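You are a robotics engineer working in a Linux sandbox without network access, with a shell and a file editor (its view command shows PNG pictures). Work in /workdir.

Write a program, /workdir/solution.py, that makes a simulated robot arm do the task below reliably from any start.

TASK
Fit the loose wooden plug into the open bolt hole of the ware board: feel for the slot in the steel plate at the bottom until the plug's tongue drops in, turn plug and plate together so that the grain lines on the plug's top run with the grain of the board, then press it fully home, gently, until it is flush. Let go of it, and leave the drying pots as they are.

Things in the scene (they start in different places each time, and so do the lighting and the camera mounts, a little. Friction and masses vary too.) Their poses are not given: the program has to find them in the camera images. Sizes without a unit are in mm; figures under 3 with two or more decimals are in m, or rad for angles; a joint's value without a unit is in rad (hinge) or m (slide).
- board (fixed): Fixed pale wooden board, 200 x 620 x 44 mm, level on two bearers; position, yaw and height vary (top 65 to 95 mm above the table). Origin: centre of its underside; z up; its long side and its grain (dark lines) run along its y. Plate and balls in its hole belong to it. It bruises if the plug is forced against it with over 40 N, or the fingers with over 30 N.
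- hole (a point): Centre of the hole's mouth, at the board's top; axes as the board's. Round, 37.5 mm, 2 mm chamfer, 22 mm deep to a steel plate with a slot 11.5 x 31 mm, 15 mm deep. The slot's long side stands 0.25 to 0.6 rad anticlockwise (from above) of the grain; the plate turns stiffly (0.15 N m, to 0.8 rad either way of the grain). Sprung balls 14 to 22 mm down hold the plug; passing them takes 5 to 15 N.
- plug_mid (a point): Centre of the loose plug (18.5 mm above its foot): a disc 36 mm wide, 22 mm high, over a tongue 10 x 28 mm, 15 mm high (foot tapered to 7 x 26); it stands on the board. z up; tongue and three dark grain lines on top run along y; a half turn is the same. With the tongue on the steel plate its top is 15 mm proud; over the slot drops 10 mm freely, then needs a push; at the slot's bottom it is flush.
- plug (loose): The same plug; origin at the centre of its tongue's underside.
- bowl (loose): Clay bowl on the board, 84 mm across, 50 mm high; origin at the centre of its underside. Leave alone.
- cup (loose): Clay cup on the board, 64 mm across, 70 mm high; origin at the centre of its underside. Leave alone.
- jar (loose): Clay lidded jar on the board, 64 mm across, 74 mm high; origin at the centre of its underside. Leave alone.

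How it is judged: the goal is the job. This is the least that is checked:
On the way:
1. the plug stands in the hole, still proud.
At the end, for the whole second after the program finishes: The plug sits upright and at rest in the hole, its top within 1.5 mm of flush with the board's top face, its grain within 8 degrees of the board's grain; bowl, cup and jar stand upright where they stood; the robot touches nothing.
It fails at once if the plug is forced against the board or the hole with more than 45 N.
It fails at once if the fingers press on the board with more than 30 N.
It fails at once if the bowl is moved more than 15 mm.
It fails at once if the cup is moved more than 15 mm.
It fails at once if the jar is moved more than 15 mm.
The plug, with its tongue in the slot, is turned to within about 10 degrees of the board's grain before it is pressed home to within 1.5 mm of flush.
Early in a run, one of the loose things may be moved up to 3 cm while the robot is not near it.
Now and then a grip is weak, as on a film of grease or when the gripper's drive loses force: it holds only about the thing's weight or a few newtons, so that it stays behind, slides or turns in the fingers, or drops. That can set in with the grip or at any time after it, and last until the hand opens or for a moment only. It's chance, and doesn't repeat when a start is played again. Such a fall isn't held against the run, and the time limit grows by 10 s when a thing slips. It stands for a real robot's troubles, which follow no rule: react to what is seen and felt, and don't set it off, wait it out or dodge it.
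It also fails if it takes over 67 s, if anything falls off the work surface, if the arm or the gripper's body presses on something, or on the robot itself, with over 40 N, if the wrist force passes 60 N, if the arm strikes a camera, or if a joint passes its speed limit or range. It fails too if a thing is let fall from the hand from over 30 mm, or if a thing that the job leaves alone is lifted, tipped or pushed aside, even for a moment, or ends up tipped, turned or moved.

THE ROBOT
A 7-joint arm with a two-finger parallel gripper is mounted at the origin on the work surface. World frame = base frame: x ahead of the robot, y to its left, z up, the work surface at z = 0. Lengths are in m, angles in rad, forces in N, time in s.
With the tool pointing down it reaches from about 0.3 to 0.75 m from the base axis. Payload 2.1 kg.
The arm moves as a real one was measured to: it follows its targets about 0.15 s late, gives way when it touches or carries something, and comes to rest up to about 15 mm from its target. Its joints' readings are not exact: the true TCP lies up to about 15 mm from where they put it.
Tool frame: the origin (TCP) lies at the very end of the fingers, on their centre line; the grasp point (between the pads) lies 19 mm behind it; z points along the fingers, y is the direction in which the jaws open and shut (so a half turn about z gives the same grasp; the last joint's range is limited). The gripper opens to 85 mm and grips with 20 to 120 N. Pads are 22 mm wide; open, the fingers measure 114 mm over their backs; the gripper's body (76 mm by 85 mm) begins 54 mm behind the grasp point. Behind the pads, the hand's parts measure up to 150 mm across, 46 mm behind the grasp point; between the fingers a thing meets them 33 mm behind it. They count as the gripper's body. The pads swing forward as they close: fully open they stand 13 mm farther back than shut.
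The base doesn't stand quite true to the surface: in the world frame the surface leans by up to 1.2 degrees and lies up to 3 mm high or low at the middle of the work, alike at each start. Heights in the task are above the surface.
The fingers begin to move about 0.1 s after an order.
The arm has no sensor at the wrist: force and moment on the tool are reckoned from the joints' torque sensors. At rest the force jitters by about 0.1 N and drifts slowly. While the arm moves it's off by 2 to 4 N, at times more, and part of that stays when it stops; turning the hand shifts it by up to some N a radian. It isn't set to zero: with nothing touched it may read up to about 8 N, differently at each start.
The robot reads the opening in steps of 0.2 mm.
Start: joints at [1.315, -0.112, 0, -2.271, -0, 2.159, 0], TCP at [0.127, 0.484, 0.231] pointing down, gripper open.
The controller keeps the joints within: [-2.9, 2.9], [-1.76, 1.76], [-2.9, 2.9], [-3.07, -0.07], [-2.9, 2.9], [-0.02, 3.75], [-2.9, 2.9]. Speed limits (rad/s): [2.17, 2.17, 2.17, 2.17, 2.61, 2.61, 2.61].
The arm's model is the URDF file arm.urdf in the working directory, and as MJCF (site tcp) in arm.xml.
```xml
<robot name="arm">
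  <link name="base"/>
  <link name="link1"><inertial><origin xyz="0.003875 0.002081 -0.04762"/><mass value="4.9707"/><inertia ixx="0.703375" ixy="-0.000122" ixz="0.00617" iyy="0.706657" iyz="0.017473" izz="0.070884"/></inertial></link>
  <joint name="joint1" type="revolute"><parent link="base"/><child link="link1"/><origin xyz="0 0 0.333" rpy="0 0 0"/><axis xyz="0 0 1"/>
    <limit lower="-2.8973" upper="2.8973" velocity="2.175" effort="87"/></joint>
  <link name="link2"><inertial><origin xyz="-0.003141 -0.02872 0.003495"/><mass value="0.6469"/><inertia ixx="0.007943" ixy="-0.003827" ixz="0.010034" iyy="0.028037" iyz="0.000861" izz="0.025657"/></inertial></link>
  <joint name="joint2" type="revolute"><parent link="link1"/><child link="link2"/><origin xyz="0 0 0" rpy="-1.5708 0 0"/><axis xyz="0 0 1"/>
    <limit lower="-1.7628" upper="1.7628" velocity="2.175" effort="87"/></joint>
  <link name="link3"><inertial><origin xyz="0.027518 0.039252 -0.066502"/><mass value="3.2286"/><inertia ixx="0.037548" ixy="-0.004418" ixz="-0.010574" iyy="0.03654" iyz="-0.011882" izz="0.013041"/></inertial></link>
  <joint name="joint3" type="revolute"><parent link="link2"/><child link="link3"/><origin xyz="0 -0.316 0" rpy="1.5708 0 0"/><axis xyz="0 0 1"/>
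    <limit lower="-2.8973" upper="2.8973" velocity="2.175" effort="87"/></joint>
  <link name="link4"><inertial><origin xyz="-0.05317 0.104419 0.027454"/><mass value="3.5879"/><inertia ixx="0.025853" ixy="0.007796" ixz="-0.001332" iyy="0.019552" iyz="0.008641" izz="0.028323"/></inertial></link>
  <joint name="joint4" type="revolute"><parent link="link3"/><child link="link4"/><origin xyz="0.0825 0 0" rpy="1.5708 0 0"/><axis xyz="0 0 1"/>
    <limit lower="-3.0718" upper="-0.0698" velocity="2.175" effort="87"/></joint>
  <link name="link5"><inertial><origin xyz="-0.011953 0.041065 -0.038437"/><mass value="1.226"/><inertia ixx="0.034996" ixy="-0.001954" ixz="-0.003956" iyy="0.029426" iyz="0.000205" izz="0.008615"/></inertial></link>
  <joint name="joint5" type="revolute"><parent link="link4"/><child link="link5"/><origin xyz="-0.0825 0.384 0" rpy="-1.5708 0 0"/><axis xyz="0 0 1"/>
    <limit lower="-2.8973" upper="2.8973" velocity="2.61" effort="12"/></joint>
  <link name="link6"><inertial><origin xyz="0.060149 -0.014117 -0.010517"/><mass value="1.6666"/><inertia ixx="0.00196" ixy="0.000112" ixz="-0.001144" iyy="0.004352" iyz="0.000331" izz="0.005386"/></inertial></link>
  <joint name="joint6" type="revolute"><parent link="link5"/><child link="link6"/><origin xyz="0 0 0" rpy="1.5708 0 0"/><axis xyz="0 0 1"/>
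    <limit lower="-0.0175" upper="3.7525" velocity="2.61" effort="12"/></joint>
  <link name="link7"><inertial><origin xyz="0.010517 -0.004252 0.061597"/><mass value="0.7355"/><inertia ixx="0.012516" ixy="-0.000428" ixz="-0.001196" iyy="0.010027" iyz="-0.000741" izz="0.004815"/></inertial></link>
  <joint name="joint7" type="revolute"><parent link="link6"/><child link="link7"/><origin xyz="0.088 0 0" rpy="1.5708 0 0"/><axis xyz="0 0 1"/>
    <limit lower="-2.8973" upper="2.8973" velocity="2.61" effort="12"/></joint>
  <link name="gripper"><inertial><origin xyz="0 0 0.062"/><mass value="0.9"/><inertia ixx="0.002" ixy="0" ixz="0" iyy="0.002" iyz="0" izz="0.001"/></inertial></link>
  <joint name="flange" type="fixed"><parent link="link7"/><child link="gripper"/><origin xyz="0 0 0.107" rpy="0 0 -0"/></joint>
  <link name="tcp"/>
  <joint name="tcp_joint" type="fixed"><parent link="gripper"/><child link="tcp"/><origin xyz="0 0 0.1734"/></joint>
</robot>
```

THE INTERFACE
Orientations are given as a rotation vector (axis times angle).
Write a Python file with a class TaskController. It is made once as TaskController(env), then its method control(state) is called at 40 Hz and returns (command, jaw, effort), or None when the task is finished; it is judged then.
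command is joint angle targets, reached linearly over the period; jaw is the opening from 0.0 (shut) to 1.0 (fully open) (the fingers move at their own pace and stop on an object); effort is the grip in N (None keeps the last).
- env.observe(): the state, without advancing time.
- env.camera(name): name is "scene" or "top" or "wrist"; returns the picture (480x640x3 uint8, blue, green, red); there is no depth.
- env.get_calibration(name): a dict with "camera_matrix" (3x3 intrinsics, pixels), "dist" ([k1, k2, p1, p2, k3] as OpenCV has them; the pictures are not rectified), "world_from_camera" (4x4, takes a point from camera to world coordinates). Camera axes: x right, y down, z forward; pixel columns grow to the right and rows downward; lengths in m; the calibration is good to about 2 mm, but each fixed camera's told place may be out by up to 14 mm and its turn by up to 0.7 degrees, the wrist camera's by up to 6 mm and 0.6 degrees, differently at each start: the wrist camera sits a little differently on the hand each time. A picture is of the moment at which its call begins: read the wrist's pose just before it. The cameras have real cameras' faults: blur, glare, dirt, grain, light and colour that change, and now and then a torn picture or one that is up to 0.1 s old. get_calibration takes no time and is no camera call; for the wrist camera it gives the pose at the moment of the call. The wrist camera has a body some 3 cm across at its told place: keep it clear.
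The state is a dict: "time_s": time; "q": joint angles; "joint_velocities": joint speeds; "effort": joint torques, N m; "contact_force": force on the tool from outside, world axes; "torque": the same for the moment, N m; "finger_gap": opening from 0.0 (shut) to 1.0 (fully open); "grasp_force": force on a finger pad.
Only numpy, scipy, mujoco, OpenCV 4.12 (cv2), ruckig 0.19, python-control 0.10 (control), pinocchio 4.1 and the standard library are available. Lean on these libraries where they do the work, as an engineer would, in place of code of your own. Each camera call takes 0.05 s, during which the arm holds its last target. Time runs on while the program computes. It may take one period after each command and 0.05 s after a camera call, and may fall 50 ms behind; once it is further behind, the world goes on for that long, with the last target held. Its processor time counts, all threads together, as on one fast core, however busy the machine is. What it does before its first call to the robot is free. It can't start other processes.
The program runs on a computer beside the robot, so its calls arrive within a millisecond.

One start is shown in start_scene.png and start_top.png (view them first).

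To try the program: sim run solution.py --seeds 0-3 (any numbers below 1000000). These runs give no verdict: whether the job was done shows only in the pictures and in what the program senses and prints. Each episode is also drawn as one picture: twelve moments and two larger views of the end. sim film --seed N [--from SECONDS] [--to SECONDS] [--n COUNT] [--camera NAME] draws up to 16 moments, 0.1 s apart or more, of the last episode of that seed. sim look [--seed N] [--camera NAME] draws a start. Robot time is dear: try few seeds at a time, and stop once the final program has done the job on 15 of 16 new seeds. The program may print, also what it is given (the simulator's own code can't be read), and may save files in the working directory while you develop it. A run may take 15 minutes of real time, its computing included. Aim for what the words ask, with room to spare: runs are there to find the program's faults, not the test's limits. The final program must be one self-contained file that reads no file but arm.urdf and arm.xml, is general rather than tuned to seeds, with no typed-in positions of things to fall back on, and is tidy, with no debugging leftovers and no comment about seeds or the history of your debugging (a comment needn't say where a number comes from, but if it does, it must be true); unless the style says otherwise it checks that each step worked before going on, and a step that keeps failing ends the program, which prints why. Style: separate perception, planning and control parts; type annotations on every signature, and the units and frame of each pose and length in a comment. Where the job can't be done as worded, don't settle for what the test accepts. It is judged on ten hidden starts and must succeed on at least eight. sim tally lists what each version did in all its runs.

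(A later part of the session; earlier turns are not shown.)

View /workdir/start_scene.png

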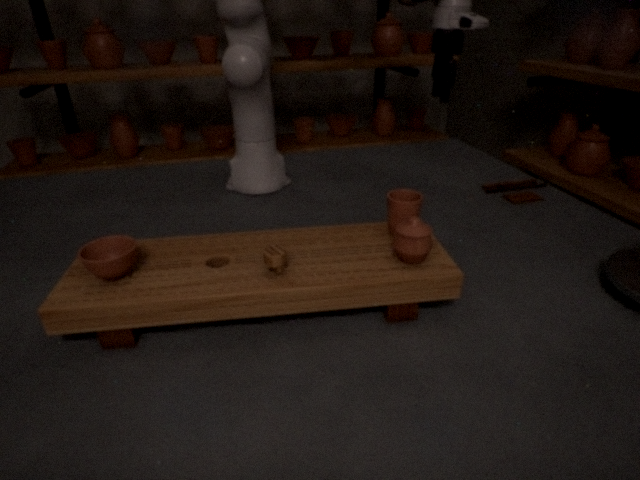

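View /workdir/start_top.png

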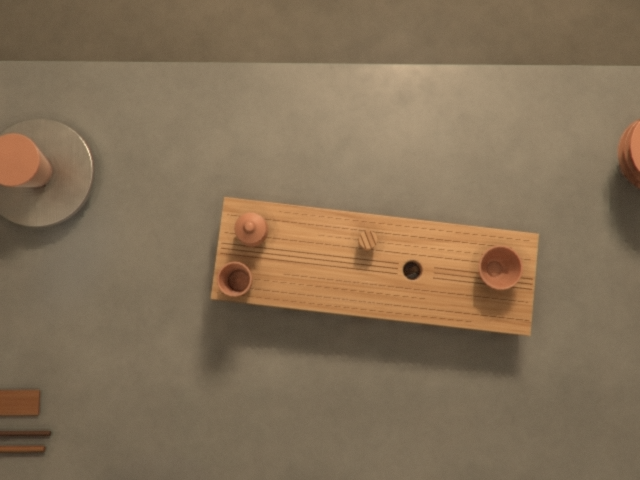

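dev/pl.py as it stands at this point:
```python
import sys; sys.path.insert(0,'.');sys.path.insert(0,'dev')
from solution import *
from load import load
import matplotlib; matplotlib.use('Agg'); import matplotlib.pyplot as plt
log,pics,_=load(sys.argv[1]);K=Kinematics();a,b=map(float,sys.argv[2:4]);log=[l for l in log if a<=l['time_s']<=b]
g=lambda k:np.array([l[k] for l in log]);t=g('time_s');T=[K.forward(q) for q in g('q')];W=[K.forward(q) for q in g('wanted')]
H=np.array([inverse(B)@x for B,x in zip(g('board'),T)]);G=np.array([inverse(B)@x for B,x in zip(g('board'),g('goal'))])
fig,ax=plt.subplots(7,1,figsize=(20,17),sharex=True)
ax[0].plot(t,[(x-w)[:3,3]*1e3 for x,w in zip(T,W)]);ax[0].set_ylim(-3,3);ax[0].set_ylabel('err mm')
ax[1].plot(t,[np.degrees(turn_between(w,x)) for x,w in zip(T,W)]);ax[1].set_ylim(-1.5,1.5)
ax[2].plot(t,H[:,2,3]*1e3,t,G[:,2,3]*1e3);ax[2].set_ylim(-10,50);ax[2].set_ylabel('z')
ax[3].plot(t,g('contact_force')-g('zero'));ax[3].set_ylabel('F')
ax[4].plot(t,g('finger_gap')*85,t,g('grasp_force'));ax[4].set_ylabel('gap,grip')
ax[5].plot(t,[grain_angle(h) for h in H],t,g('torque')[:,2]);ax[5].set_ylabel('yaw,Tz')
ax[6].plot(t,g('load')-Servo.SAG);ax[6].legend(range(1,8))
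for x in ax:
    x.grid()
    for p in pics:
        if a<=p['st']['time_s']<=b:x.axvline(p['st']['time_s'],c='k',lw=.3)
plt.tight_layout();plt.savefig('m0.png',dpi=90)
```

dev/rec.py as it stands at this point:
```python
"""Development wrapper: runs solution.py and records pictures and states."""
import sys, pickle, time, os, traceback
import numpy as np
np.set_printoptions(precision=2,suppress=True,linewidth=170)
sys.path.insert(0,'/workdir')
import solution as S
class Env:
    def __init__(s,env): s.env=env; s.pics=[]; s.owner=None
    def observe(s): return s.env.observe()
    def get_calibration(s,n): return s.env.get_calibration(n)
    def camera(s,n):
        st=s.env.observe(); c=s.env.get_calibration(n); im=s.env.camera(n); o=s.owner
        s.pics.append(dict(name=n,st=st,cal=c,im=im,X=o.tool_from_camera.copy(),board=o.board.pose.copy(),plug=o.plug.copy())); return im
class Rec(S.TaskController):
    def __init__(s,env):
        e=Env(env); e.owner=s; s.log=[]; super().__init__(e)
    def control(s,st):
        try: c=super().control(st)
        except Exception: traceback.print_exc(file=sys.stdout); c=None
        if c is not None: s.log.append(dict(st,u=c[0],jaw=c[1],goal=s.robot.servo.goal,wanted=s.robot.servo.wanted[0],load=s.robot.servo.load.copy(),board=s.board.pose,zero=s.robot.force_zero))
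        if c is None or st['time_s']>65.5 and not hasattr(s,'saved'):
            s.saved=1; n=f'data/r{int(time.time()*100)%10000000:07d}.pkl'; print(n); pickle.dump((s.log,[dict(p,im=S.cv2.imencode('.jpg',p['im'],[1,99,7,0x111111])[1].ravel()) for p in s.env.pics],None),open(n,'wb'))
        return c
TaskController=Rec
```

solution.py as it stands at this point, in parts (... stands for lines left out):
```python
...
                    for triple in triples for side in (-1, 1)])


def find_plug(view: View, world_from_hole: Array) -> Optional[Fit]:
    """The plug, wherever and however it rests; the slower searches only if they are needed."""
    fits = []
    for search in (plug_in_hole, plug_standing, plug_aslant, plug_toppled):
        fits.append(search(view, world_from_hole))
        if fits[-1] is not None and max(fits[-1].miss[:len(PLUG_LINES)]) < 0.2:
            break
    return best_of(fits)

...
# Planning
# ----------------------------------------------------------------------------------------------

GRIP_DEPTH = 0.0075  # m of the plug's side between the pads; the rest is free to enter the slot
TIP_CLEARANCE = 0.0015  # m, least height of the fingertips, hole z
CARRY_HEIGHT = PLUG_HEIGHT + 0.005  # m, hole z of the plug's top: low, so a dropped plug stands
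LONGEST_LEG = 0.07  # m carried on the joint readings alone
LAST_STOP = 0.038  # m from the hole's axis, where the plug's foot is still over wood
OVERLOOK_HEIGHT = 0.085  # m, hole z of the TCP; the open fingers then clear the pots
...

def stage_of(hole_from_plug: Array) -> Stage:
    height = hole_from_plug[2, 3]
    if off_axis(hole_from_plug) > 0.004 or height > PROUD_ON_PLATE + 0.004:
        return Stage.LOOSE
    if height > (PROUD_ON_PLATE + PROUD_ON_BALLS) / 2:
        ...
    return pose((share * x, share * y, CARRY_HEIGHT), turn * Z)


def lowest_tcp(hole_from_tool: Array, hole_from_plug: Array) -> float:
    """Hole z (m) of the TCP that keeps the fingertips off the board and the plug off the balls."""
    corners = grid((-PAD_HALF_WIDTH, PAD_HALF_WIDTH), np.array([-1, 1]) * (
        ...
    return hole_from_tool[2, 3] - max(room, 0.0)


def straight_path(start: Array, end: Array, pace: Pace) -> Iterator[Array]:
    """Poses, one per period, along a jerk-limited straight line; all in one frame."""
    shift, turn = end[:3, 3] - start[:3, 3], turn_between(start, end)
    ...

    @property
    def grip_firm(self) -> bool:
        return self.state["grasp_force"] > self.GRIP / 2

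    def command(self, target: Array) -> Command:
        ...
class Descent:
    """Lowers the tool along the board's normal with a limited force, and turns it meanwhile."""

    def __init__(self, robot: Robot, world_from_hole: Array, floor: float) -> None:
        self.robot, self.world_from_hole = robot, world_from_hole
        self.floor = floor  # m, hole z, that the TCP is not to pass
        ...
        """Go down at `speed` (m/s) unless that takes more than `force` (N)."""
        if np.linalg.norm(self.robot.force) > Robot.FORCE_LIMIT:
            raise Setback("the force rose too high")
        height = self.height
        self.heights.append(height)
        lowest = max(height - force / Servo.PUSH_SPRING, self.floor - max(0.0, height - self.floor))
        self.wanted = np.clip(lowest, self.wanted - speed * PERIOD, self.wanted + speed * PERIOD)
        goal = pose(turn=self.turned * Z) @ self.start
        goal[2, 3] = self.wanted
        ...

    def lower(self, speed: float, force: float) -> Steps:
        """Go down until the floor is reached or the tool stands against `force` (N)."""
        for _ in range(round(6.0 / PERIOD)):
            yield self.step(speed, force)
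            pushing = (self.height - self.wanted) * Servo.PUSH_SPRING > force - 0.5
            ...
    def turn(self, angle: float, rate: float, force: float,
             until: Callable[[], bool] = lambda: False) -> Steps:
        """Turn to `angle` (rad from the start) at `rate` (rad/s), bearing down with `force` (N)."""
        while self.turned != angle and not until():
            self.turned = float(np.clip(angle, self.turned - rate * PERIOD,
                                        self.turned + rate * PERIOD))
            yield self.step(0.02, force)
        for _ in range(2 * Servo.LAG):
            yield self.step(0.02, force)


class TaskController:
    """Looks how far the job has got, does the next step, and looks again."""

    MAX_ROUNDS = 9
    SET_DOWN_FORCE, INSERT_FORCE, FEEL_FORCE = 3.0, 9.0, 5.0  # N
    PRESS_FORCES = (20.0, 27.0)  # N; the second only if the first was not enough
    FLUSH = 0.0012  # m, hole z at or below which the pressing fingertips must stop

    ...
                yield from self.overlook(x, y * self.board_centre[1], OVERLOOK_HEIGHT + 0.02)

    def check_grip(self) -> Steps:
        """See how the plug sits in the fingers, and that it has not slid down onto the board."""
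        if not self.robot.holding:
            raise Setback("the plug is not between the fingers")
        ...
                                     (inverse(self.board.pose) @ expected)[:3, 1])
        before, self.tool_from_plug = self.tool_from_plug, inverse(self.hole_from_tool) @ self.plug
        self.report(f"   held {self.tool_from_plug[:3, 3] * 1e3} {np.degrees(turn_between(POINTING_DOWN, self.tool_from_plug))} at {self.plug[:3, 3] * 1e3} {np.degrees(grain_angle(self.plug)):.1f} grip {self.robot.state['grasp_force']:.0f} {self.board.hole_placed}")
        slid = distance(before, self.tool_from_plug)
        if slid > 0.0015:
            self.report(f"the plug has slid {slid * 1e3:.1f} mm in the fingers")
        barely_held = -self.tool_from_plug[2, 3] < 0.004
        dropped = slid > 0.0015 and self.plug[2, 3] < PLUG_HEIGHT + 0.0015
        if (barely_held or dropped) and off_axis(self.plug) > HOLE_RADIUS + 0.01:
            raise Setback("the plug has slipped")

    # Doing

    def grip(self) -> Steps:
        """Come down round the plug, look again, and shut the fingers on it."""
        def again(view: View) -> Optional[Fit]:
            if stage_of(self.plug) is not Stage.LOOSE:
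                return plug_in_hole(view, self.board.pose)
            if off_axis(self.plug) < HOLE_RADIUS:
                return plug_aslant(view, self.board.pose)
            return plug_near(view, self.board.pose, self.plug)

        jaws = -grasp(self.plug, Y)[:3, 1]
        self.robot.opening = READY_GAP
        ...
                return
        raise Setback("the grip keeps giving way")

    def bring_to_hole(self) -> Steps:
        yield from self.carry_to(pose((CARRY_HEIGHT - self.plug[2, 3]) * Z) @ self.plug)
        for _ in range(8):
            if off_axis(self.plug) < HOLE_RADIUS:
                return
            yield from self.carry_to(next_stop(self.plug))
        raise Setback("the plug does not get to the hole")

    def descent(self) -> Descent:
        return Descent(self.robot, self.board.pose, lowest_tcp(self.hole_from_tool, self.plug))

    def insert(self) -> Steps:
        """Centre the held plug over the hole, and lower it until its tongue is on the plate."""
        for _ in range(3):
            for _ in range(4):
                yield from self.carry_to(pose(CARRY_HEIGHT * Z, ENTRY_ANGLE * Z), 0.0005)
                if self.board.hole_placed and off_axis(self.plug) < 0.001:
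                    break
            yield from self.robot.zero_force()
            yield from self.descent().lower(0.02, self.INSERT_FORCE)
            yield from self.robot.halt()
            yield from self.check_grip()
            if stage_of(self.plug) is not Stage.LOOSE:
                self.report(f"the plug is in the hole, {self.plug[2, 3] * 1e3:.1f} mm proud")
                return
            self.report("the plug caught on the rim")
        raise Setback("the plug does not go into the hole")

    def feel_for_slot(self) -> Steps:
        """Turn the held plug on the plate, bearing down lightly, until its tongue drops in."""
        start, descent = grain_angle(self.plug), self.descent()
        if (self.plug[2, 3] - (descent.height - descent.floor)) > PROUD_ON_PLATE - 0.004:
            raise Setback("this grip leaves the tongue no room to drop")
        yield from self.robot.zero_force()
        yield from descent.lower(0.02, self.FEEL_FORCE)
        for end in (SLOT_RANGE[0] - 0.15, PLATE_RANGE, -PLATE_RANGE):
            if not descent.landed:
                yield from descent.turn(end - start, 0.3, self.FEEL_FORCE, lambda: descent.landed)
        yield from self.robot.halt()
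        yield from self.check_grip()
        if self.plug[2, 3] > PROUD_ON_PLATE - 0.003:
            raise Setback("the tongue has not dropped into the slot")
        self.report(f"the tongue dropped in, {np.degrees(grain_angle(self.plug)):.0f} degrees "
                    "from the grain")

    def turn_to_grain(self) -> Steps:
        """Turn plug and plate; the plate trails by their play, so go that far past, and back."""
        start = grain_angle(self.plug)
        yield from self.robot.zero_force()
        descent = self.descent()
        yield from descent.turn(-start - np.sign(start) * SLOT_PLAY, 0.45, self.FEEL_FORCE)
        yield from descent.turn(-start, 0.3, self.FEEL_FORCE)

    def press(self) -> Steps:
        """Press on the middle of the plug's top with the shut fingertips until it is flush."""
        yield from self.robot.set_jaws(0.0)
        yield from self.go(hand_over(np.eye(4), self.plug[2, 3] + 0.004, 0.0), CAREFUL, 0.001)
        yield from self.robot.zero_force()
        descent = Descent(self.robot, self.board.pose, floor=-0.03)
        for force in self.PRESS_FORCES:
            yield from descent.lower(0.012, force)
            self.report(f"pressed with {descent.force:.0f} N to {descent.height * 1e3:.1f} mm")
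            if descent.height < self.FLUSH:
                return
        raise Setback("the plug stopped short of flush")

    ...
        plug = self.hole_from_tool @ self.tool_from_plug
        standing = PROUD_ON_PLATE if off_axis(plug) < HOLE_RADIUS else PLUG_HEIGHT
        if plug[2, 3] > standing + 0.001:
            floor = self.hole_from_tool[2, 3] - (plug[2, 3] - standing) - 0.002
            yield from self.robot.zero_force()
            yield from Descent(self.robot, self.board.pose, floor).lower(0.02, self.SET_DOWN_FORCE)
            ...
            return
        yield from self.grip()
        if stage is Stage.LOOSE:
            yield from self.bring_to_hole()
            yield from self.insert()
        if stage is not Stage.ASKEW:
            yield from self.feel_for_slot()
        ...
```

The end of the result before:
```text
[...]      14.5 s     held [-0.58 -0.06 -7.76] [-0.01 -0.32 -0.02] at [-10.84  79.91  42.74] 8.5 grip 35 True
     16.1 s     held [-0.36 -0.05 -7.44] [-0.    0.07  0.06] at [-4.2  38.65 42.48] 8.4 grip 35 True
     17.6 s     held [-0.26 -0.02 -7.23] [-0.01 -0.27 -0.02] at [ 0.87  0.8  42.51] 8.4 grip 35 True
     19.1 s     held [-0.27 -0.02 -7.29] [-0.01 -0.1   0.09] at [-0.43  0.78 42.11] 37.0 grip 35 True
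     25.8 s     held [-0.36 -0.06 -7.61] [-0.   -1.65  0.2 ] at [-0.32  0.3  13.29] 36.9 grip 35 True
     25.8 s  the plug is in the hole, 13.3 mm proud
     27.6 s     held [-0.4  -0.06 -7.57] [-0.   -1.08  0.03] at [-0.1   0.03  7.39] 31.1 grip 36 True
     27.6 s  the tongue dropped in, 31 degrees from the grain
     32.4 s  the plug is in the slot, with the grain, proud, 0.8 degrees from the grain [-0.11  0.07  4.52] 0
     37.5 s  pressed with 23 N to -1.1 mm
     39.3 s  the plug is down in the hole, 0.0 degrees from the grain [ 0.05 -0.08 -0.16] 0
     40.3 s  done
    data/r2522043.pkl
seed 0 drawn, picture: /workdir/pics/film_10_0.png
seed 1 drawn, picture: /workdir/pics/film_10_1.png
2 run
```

```bash
cd /workdir; python dev/pl.py data/r2527907.pkl 9 34; cp m0.png m1.png; python dev/pl.py data/r2522043.pkl 18 41
```

View /workdir/m1.png

View /workdir/m0.png

View /workdir/pics/film_10_1.png

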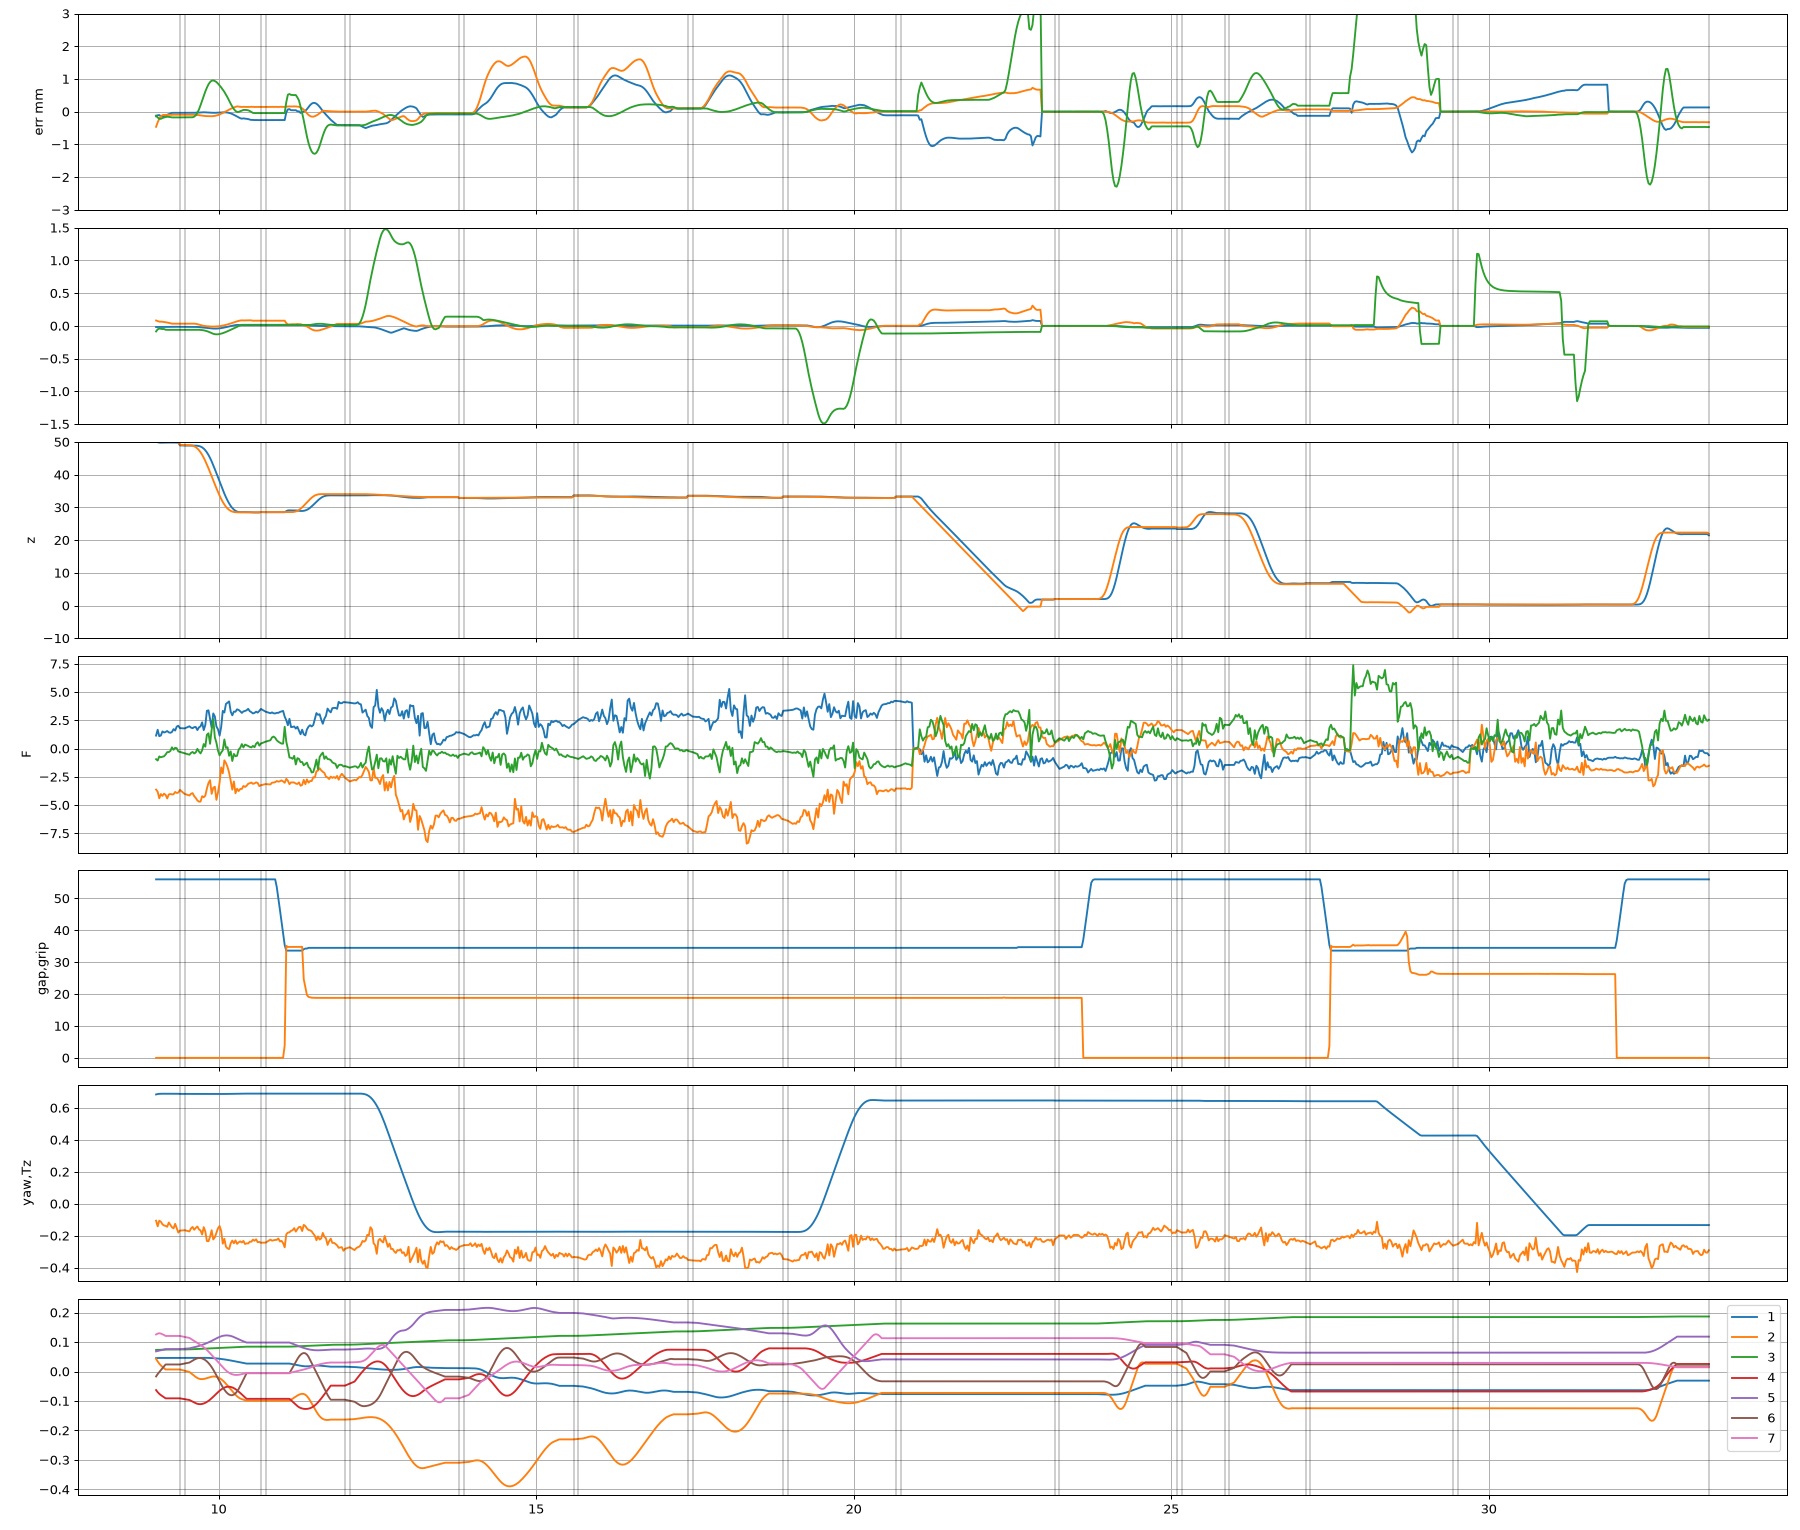

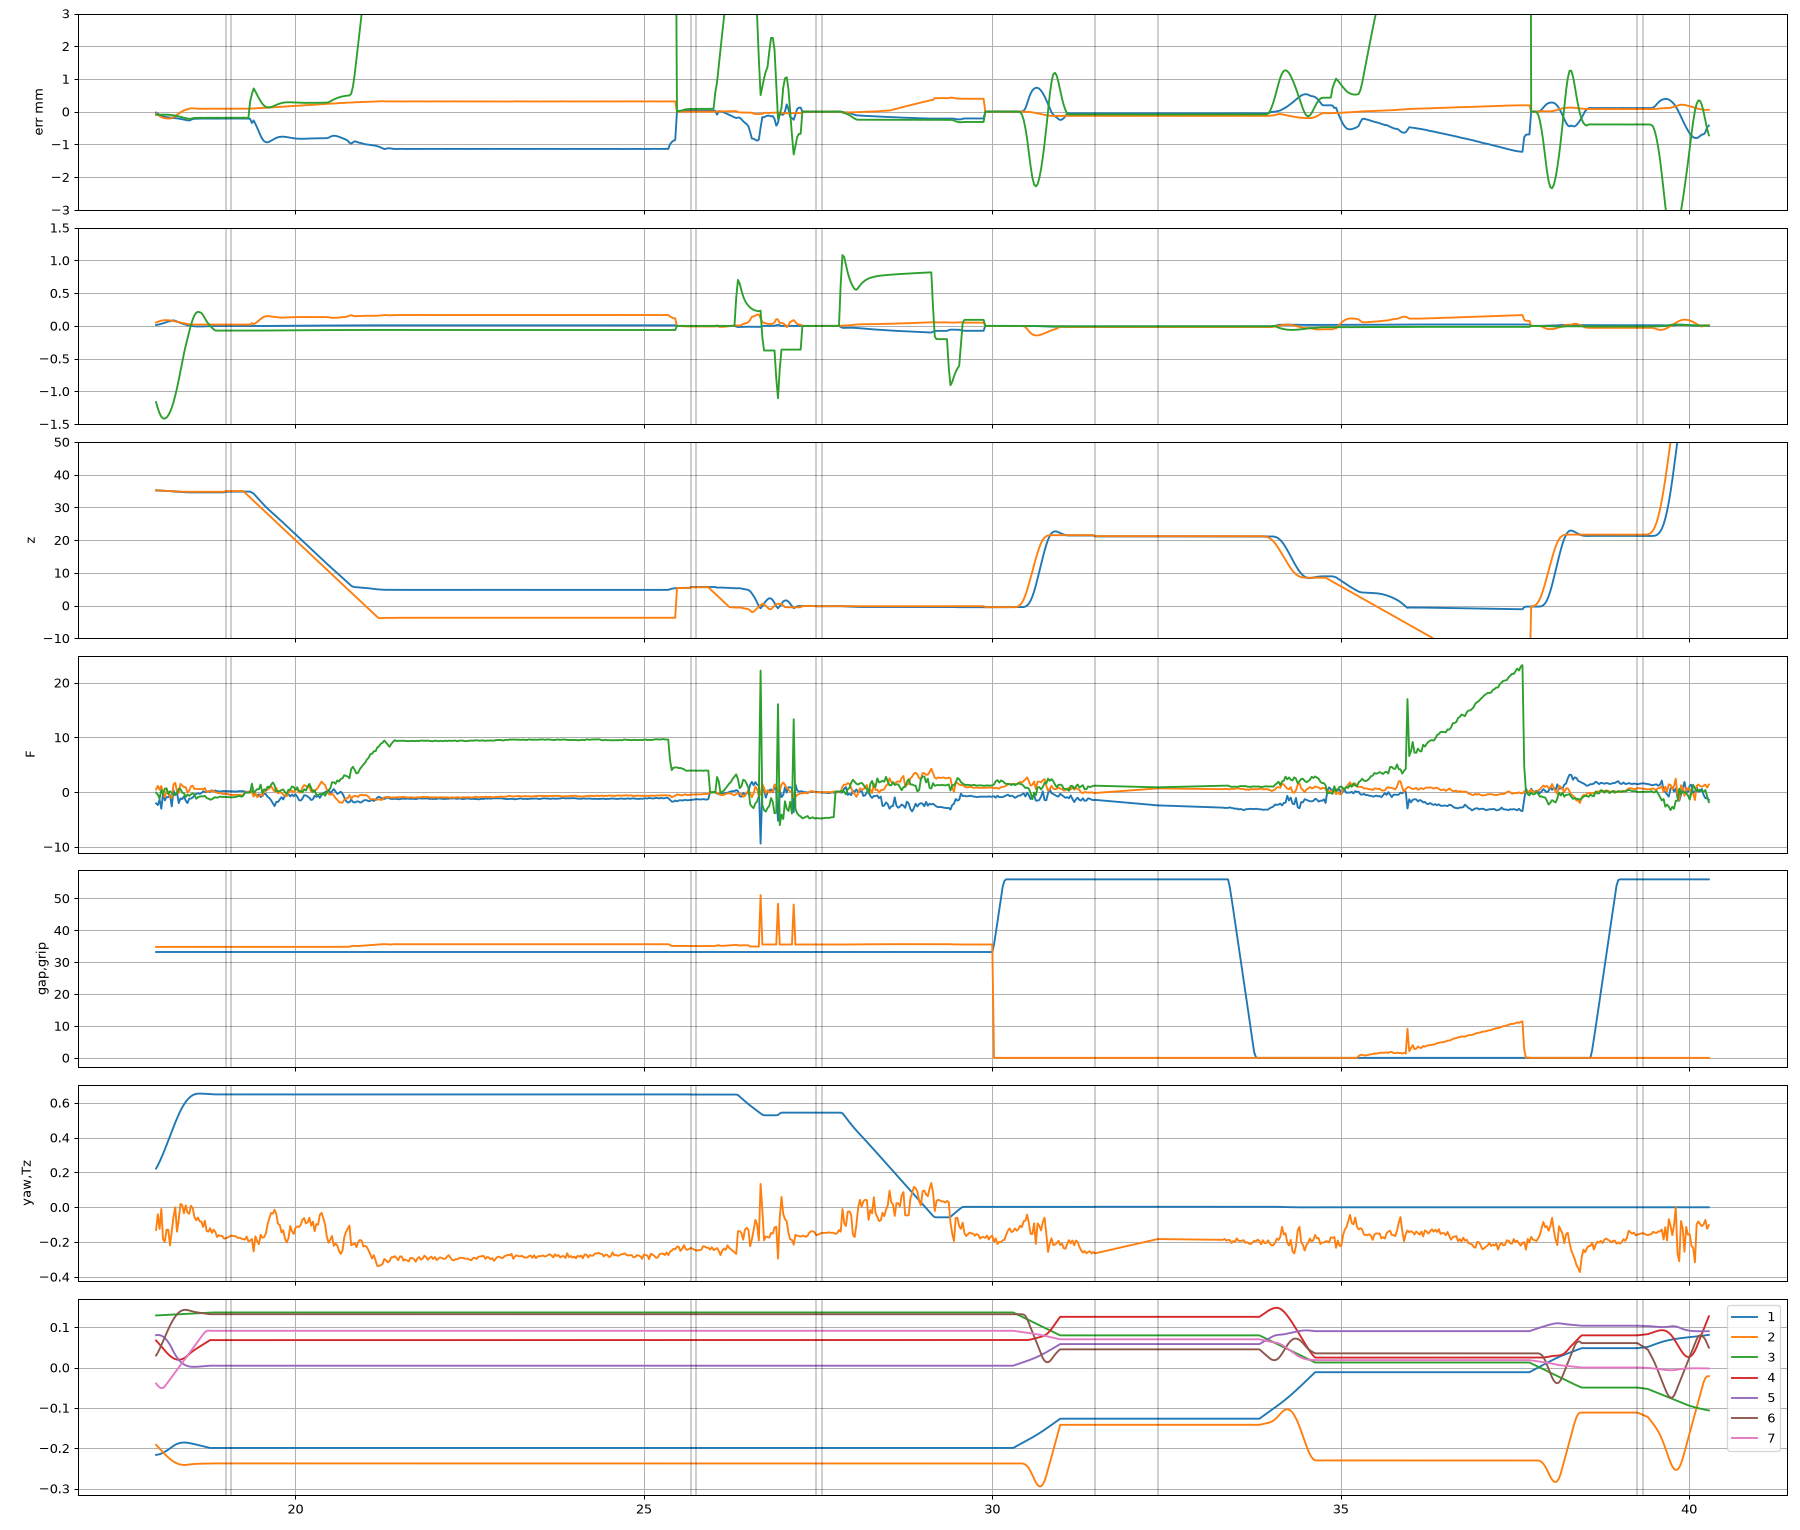

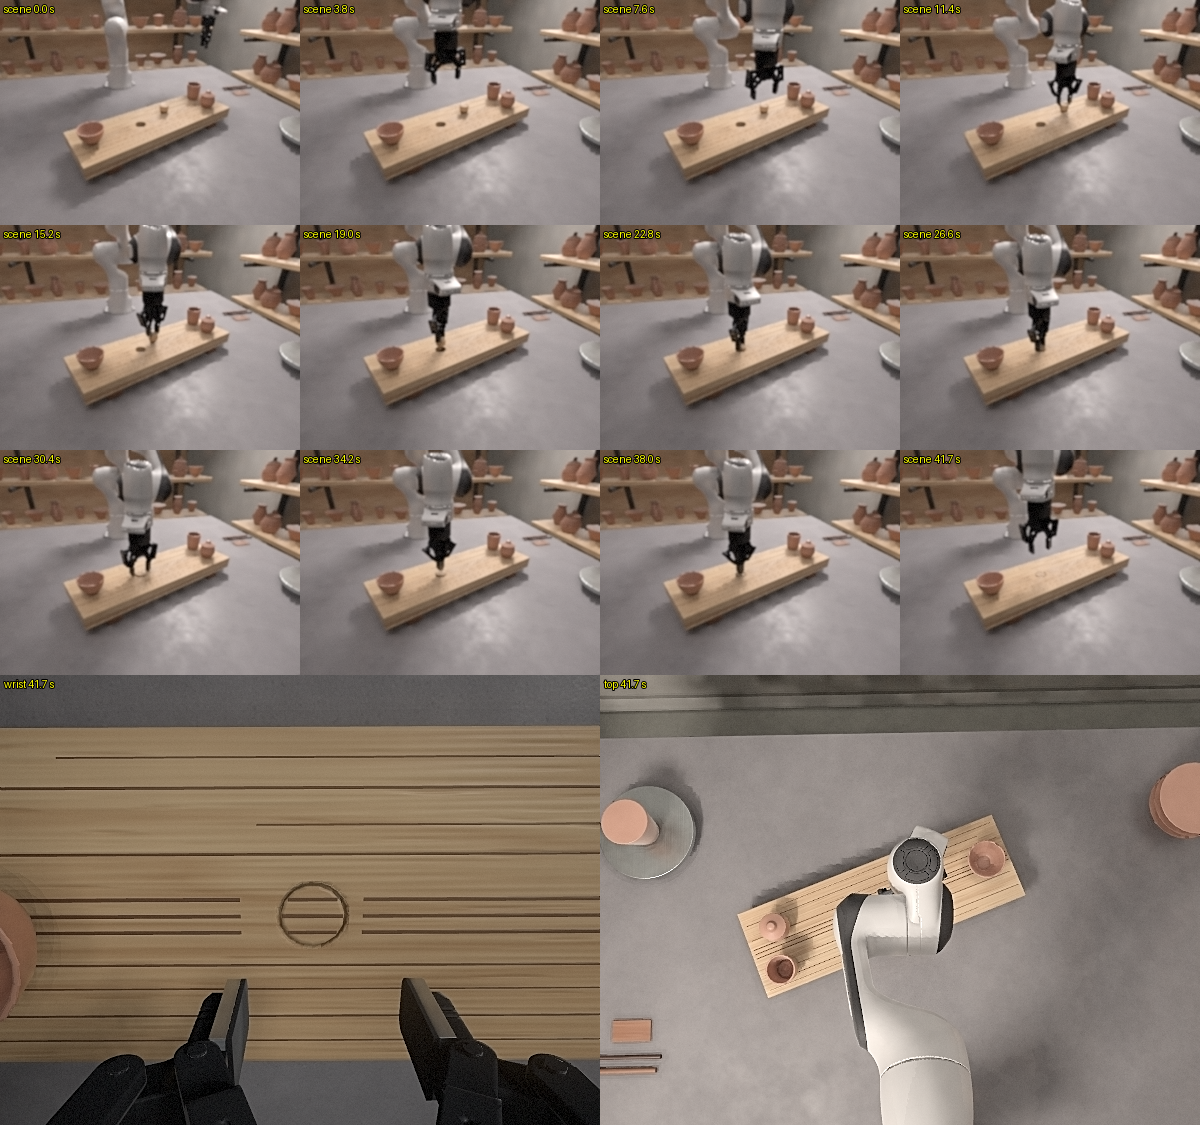

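```bash
cd /workdir; python - <<'E'
s=open('solution.py').read()
def rep(a,b):
    global s
    assert s.count(a)==1,a
    s=s.replace(a,b)
def block(a,b,new):
    global s
    i=s.index(a);j=s.index(b,i) if b else len(s);s=s[:i]+new+s[j:]
block('def find_plug','# -----','''def find_plug(view: View, world_from_hole: Array) -> Optional[Fit]:
    """The plug, wherever and however it rests."""
    return (plug_in_hole(view, world_from_hole) or plug_standing(view, world_from_hole)
            or plug_aslant(view, world_from_hole) or plug_toppled(view, world_from_hole))


''')
rep('''GRIP_DEPTH = 0.0075 ''','''GRIP_DEPTH = 0.007 ''')
rep('''CARRY_HEIGHT = PLUG_HEIGHT + 0.005  # m, hole z of the plug's top: low, so a dropped plug stands
''','''DROP_CLEARANCE = 0.0035  # m, the same while the tongue may drop and the arm overshoot
CARRY_HEIGHT = PLUG_HEIGHT + 0.004  # m, hole z of the plug's top: low, so a dropped plug stands
ENTRY_HEIGHT = 0.026  # m, the same with the tongue in the hole and the disc just above it
''')
rep("    if off_axis(hole_from_plug) > 0.004 or height > PROUD_ON_PLATE + 0.004:","    if (off_axis(hole_from_plug) > 0.004 or tilt(hole_from_plug) > UPRIGHT\n            or height > PROUD_ON_PLATE + 0.004):")
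block('def lowest_tcp','def straight_path','''def room_below(hole_from_tool: Array, hole_from_plug: Array, clearance: float) -> float:
    """How far (m) the hand can sink with its tips `clearance` m up and the plug off the balls."""
    corners = grid((-PAD_HALF_WIDTH, PAD_HALF_WIDTH), np.array([-1, 1]) * (
        PLUG_WIDTH / 2 + PAD_FACES[1]), -fingertip_setback(PLUG_WIDTH))
    return max(0.0, min(apply(hole_from_tool, corners)[..., 2].min() - clearance,
                        hole_from_plug[2, 3] - PROUD_ON_BALLS - 0.002))


''')
rep("> self.GRIP / 2","> 0.85 * self.GRIP")
block('    def __init__(self, robot: Robot, world_from_hole','    @property','''    def __init__(self, robot: Robot, world_from_hole: Array, travel: float) -> None:
        self.robot, self.world_from_hole = robot, world_from_hole
        self.start = inverse(world_from_hole) @ robot.servo.goal  # hole_from_tool
        self.floor = self.height - travel  # m, hole z to which the TCP may sink
        self.wanted = self.start[2, 3]  # m, hole z of the TCP
        self.turned = 0.0  # rad about the hole's axis since the start

''')
rep('''        height = self.height
        self.heights.append(height)
        lowest = max(height - force / Servo.PUSH_SPRING, self.floor - max(0.0, height - self.floor))
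''','''        lowest = max(self.height - force / Servo.PUSH_SPRING, self.floor)
''')
block('        for _ in range(round(6.0 / PERIOD))','    def turn(','''        recent: deque[tuple[float, float]] = deque(maxlen=2 * Servo.LAG)
        for _ in range(round(5.0 / PERIOD)):
            yield self.step(speed, force)
            recent.append((self.wanted, self.height))
            if self.landed or (len(recent) == recent.maxlen
                               and np.ptp(recent, axis=0).max() < 0.0002):
                return

''')
rep("SET_DOWN_FORCE, INSERT_FORCE, FEEL_FORCE = 3.0, 9.0, 5.0","SET_DOWN_FORCE, INSERT_FORCE, FEEL_FORCE = 3.0, 9.0, 4.0")
rep("(20.0, 27.0)","(17.0, 25.0)")
rep('''        """See how the plug sits in the fingers, and that it has not slid down onto the board."""''','''        """See how the plug sits in the fingers; returns whether it has moved in them."""''')
block('        slid = distance(before','    # Doing','''        slid = distance(before, self.tool_from_plug)
        swung = np.linalg.norm(turn_between(before, self.tool_from_plug))
        slipped = slid > 0.0015 or swung > 0.07
        if slipped:
            self.report(f"the plug has moved in the fingers by {slid * 1e3:.1f} mm "
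                        f"and {np.degrees(swung):.0f} degrees")
        barely_held = -self.tool_from_plug[2, 3] < 0.0045
        dropped = slipped and self.plug[2, 3] < PLUG_HEIGHT + 0.0015
        if (barely_held or dropped) and off_axis(self.plug) > HOLE_RADIUS + 0.01:
            raise Setback("the plug has slid down to the board")
        return slipped

''')
rep('''            if stage_of(self.plug) is not Stage.LOOSE:
                return plug_in_hole(view, self.board.pose)
            if off_axis(self.plug) < HOLE_RADIUS:
                return plug_aslant(view, self.board.pose)
            return plug_near(view, self.board.pose, self.plug)
''','''            if off_axis(self.plug) > HOLE_RADIUS:
                return plug_near(view, self.board.pose, self.plug)
            return plug_in_hole(view, self.board.pose) or plug_aslant(view, self.board.pose)
''')
block('    def bring_to_hole','    def press(','''    def bring_to_hole(self) -> Steps:
        """Lift the held plug a little, and carry it in short legs to over the hole."""
        yield from self.carry_to(pose((CARRY_HEIGHT - self.plug[2, 3]) * Z) @ self.plug)
        for _ in range(8):
            if off_axis(self.plug) < HOLE_RADIUS:
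                return
            yield from self.carry_to(next_stop(self.plug))
        raise Setback("the plug does not get to the hole")

    def insert(self) -> Steps:
        """Centre the held plug in the hole's mouth, and lower it until its tongue meets the plate."""
        for _ in range(3):
            for _ in range(4):
                yield from self.carry_to(pose(ENTRY_HEIGHT * Z, ENTRY_ANGLE * Z), 0.0005)
                if self.board.hole_placed and off_axis(self.plug) < 0.001:
                    break
            yield from self.robot.zero_force()
            descent = Descent(self.robot, self.board.pose, self.plug[2, 3] - PROUD_ON_PLATE)
            yield from descent.lower(0.015, self.INSERT_FORCE)
            yield from self.robot.halt()
            yield from self.check_grip()
            if self.plug[2, 3] < PROUD_ON_PLATE + 0.004:
                self.report(f"the plug is in the hole, {self.plug[2, 3] * 1e3:.1f} mm proud")
                return
            self.report("the plug caught on the rim")
        raise Setback("the plug does not go into the hole")

    def bear_down(self, clearance: float) -> Steps:
        """Sink the held plug as far as a light force takes it; returns the descent, to go on with."""
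        if not self.robot.grip_firm:
            raise Setback("the grip is too weak to turn the plug")
        yield from self.robot.zero_force()
        descent = Descent(self.robot, self.board.pose,
                          room_below(self.hole_from_tool, self.plug, clearance))
        yield from descent.lower(0.015, self.FEEL_FORCE)
        return descent

    def feel_for_slot(self) -> Steps:
        """Turn the held plug on the plate, bearing down lightly, until its tongue drops in."""
        dropped_in = PROUD_ON_PLATE - 0.0025  # m, hole z of the plug's top
        if self.plug[2, 3] - room_below(self.hole_from_tool, self.plug, DROP_CLEARANCE) > dropped_in:
            raise Setback("this grip leaves the tongue no room to drop")
        start = grain_angle(self.plug)
        descent = yield from self.bear_down(DROP_CLEARANCE)
        for end in (SLOT_RANGE[0] - 0.15, PLATE_RANGE, -PLATE_RANGE):
            yield from descent.turn(end - start, 0.3, self.FEEL_FORCE,
                                    until=lambda: descent.landed or not self.robot.grip_firm)
        yield from self.robot.halt()
        if (yield from self.check_grip()):
            raise Setback("the plug slipped while feeling for the slot")
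        if self.plug[2, 3] > dropped_in:
            raise Setback("the tongue has not dropped into the slot")
        self.report(f"the tongue dropped in, {np.degrees(grain_angle(self.plug)):.0f} degrees "
                    "from the grain")

    def turn_to_grain(self) -> Steps:
        """Turn plug and plate; the plate trails by their play, so go that far past, and back."""
        start = grain_angle(self.plug)
        descent = yield from self.bear_down(TIP_CLEARANCE + 0.0005)
        for angle in (-np.sign(start) * SLOT_PLAY, 0.0):
            yield from descent.turn(angle - start, 0.45, self.FEEL_FORCE,
                                    until=lambda: not self.robot.grip_firm)

''')
rep('''        while self.turned != angle and not until():
            self.turned = float(np.clip(angle, self.turned - rate * PERIOD,
                                        self.turned + rate * PERIOD))
            yield self.step(0.02, force)
        for _ in range(2 * Servo.LAG):
            yield self.step(0.02, force)
''','''        dwell = 2 * Servo.LAG  # periods at the end, for the arm to catch up
        while dwell and not until():
            self.turned = float(np.clip(angle, self.turned - rate * PERIOD,
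                                        self.turned + rate * PERIOD))
            dwell -= self.turned == angle
            yield self.step(0.015, force)
''')
rep("descent = Descent(self.robot, self.board.pose, floor=-0.03)","descent = Descent(self.robot, self.board.pose, travel=0.05)")
block("            floor = self.hole_from_tool[2, 3] - (plug","            yield from self.robot.halt()",'''            yield from self.robot.zero_force()
            descent = Descent(self.robot, self.board.pose, plug[2, 3] - standing + 0.001)
            yield from descent.lower(0.015, self.SET_DOWN_FORCE)
''')
rep('''            yield from self.bring_to_hole()
            yield from self.insert()''','''            if off_axis(self.plug) > HOLE_RADIUS:
                yield from self.bring_to_hole()
            yield from self.insert()''')
open('solution.py','w').write(s)
E
sim run dev/rec.py --seeds 2-5
```

```text
seed 2: ran (36.72 s, 0.84 s of it while the program computed)
  peaks (forces smoothed over 0.04 s; joint_speed as a share of its limit): {'wrist_N': 19.28, 'joint_speed': 0.59}
  printed:
      7.4 s  the plug is loose, 76.2 degrees from the grain [  8.9  140.11  37.  ] 0
     12.3 s     held [-0.57 -0.15 -7.49] [ 0.09 -0.57  0.1 ] at [  8.81 145.06  40.74] -76.5 grip 35 False
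     14.4 s     held [-0.63 -0.16 -7.1 ] [0.09 0.02 0.45] at [  9.93 141.27  40.34] -4.0 grip 35 True
     16.1 s     held [-0.62 -0.22 -7.08] [0.09 0.04 0.49] at [ 6.94 90.58 41.08] -4.0 grip 35 True
     17.8 s     held [-0.59 -0.23 -7.02] [0.09 0.06 0.56] at [ 3.71 38.76 40.95] -4.1 grip 35 True
     19.3 s     held [-0.55 -0.25 -6.96] [0.1  0.16 0.44] at [ 0.59  0.65 40.86] -4.1 grip 35 True
     21.0 s     held [-0.55 -0.17 -6.99] [ 0.09 -0.    0.24] at [ 0.06  0.38 26.19] 37.3 grip 35 True
     22.4 s     held [-0.54 -0.17 -6.98] [ 0.09 -0.06  0.26] at [-0.07  0.26 14.81] 37.2 grip 35 True
     22.4 s  the plug is in the hole, 14.8 mm proud
     24.5 s     held [-0.54 -0.17 -6.99] [ 0.09 -0.01  0.12] at [-0.13  0.05  9.57] 22.1 grip 35 True
     24.5 s  the tongue dropped in, 22 degrees from the grain
     28.3 s  the plug is in the slot, with the grain, proud, 0.7 degrees from the grain [ 0.17 -0.03  4.52] 0
     32.5 s  pressed with 18 N to -0.7 mm
     34.3 s  the plug is down in the hole, 0.0 degrees from the grain [ 0.09 -0.09 -0.18] 0
     35.3 s  done
    data/r2542631.pkl
seed 3: ran (65.99 s, 8.94 s of it while the program computed)
  peaks (forces smoothed over 0.04 s; joint_speed as a share of its limit): {'wrist_N': 3.1, 'joint_speed': 0.57}
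  printed:
      7.5 s  the plug is loose, 58.5 degrees from the grain [-36.6  119.26  36.99] 0
     11.9 s  the grip has given way
     12.1 s     held [-0.67 -0.   -7.68] [-0.02 -0.55  0.22] at [-36.9  122.25  39.86] -58.8 grip 26 False
     12.9 s     held [-0.75  0.16 -7.81] [-0.05 -0.8   0.3 ] at [-36.87 122.3   41.07] -58.8 grip 26 False
     15.1 s     held [-0.8   0.12 -7.59] [-0.03 -0.29 -0.34] at [-36.19 120.85  40.89] 17.3 grip 26 True
     16.6 s     held [-0.81  0.12 -7.61] [-0.03 -0.18 -0.42] at [-22.9   79.8   41.88] 17.4 grip 26 True
     18.2 s     held [-0.87  0.08 -7.71] [-0.02 -0.3  -0.4 ] at [-9.57 37.57 42.3 ] 17.4 grip 26 True
     19.7 s     held [-0.91  0.04 -7.79] [-0.01 -0.41 -0.33] at [ 0.82  0.74 42.03] 17.3 grip 26 True
     21.2 s  setback: the plug is not where it was looked for
     30.7 s  the plug is in the hole, on the plate, 37.1 degrees from the grain [ 0.06  0.03 14.89] 0
     34.2 s  setback: the plug is not where it was looked for
     35.9 s  the plug is in the hole, on the plate, 37.2 degrees from the grain [-0.02 -0.02 15.1 ] 0
     38.2 s  setback: the plug is not where it was looked for
     39.9 s  the plug is in the hole, on the plate, 37.5 degrees from the grain [ 0.04 -0.02 14.87] 0
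     42.3 s  setback: the plug is not where it was looked for
     44.0 s  the plug is in the hole, on the plate, 37.7 degrees from the grain [ 0.04  0.01 14.88] 0
     46.4 s  setback: the plug is not where it was looked for
     48.2 s  the plug is in the hole, on the plate, 36.9 degrees from the grain [-0.01 -0.02 15.08] 0
     50.6 s  setback: the plug is not where it was looked for
     52.4 s  the plug is in the hole, on the plate, 37.5 degrees from the grain [ 0.02  0.01 14.9 ] 0
     54.7 s  setback: the plug is not where it was looked for
     56.5 s  the plug is in the hole, on the plate, 37.2 degrees from the grain [-0.06 -0.05 15.11] 0
     58.8 s  setback: the plug is not where it was looked for
     60.6 s  the plug is in the hole, on the plate, 37.1 degrees from the grain [-0.    0.02 15.03] 0
     62.9 s  setback: the plug is not where it was looked for
     64.4 s  giving up: the steps keep failing
    data/r2546636.pkl
seed 4: ran (41.27 s, 0.94 s of it while the program computed)
  peaks (forces smoothed over 0.04 s; joint_speed as a share of its limit): {'wrist_N': 18.98, 'joint_speed': 0.56}
  printed:
      7.5 s  the plug is loose, 56.0 degrees from the grain [  9.49 116.12  37.  ] 0
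     12.1 s     held [-0.8  -0.11 -7.88] [ 0.03 -0.39  0.03] at [  9.3  120.95  40.89] -56.3 grip 35 False
     14.0 s     held [-0.59 -0.11 -7.49] [ 0.03  0.12 -0.04] at [  9.99 116.6   40.32] -4.5 grip 35 True
     15.5 s     held [-0.61 -0.2  -7.56] [ 0.03 -0.21 -0.04] at [ 6.94 78.04 41.43] -4.5 grip 35 True
     17.0 s     held [-0.64 -0.23 -7.64] [ 0.03 -0.25 -0.08] at [ 3.77 38.41 41.42] -4.5 grip 35 True
     18.5 s     held [-0.46 -0.29 -7.34] [ 0.03  0.19 -0.06] at [ 0.76  0.62 41.07] -4.6 grip 35 True
     20.2 s     held [-0.21 -0.29 -7.1 ] [0.03 0.27 0.05] at [ 0.5   0.35 26.12] 37.0 grip 35 True
     21.7 s     held [ 0.02 -0.29 -6.71] [0.03 0.51 0.05] at [ 0.47  0.34 14.55] 37.0 grip 35 True
     21.7 s  the plug is in the hole, 14.5 mm proud
     23.3 s     held [ 0.25 -0.29 -6.34] [ 0.03  0.78 -0.08] at [0.82 0.35 9.1 ] 29.0 grip 35 True
     23.3 s  the tongue dropped in, 29 degrees from the grain
     27.2 s  the plug is in the slot, askew to the grain, 4.1 degrees from the grain [-0.14  0.18  4.3 ] 0
     32.8 s  the plug is in the slot, with the grain, proud, 0.1 degrees from the grain [-0.1   0.14  4.59] 0
     37.1 s  pressed with 18 N to -0.7 mm
     38.9 s  the plug is down in the hole, 1.1 degrees from the grain [ 0.02  0.08 -0.18] 0
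     39.9 s  done
    data/r2543493.pkl
seed 5: ran (36.26 s, 0.86 s of it while the program computed)
  peaks (forces smoothed over 0.04 s; joint_speed as a share of its limit): {'wrist_N': 19.4, 'joint_speed': 0.58}
  printed:
      7.4 s  the plug is loose, 77.9 degrees from the grain [-40.16 116.37  37.  ] 0
     12.2 s     held [-0.3  -0.03 -6.85] [ 0.    0.33 -0.02] at [-40.65 115.86  40.4 ] -78.3 grip 35 True
     14.7 s     held [-0.29 -0.03 -6.49] [0.   0.08 0.17] at [-39.84 117.42  40.31] 19.0 grip 35 True
     16.3 s     held [-0.29 -0.11 -6.49] [0.   0.04 0.22] at [-25.51  77.93  41.51] 19.0 grip 35 True
     17.9 s     held [-0.3  -0.12 -6.5 ] [0.   0.01 0.35] at [-11.12  37.34  41.75] 18.8 grip 35 True
     19.4 s     held [-0.31 -0.12 -6.5 ] [ 0.   -0.17  0.29] at [ 0.69  0.95 41.6 ] 18.8 grip 35 True
     20.7 s     held [-0.3  -0.12 -6.49] [ 0.   -0.3   0.18] at [ 0.3  -0.07 26.33] 37.3 grip 35 True
     22.1 s     held [-0.3  -0.12 -6.52] [ 0.   -0.29  0.07] at [-0.24 -0.3  15.03] 37.4 grip 35 True
     22.1 s  the plug is in the hole, 15.0 mm proud
     24.0 s     held [-0.5  -0.12 -6.86] [-0.   -0.53  0.23] at [-0.37 -0.54  9.27] 25.8 grip 35 True
     24.0 s  the tongue dropped in, 26 degrees from the grain
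     27.9 s  the plug is in the slot, with the grain, proud, 3.2 degrees from the grain [-0.01  0.17  4.56] 0
     32.1 s  pressed with 19 N to -0.7 mm
     33.9 s  the plug is down in the hole, 0.8 degrees from the grain [ 0.05 -0.12  0.  ] 0
     34.9 s  done
    data/r2542649.pkl
seed 2 drawn, picture: /workdir/pics/film_14_2.png
seed 3 drawn, picture: /workdir/pics/film_14_3.png
seed 4 drawn, picture: /workdir/pics/film_14_4.png
seed 5 drawn, picture: /workdir/pics/film_14_5.png
4 run
```

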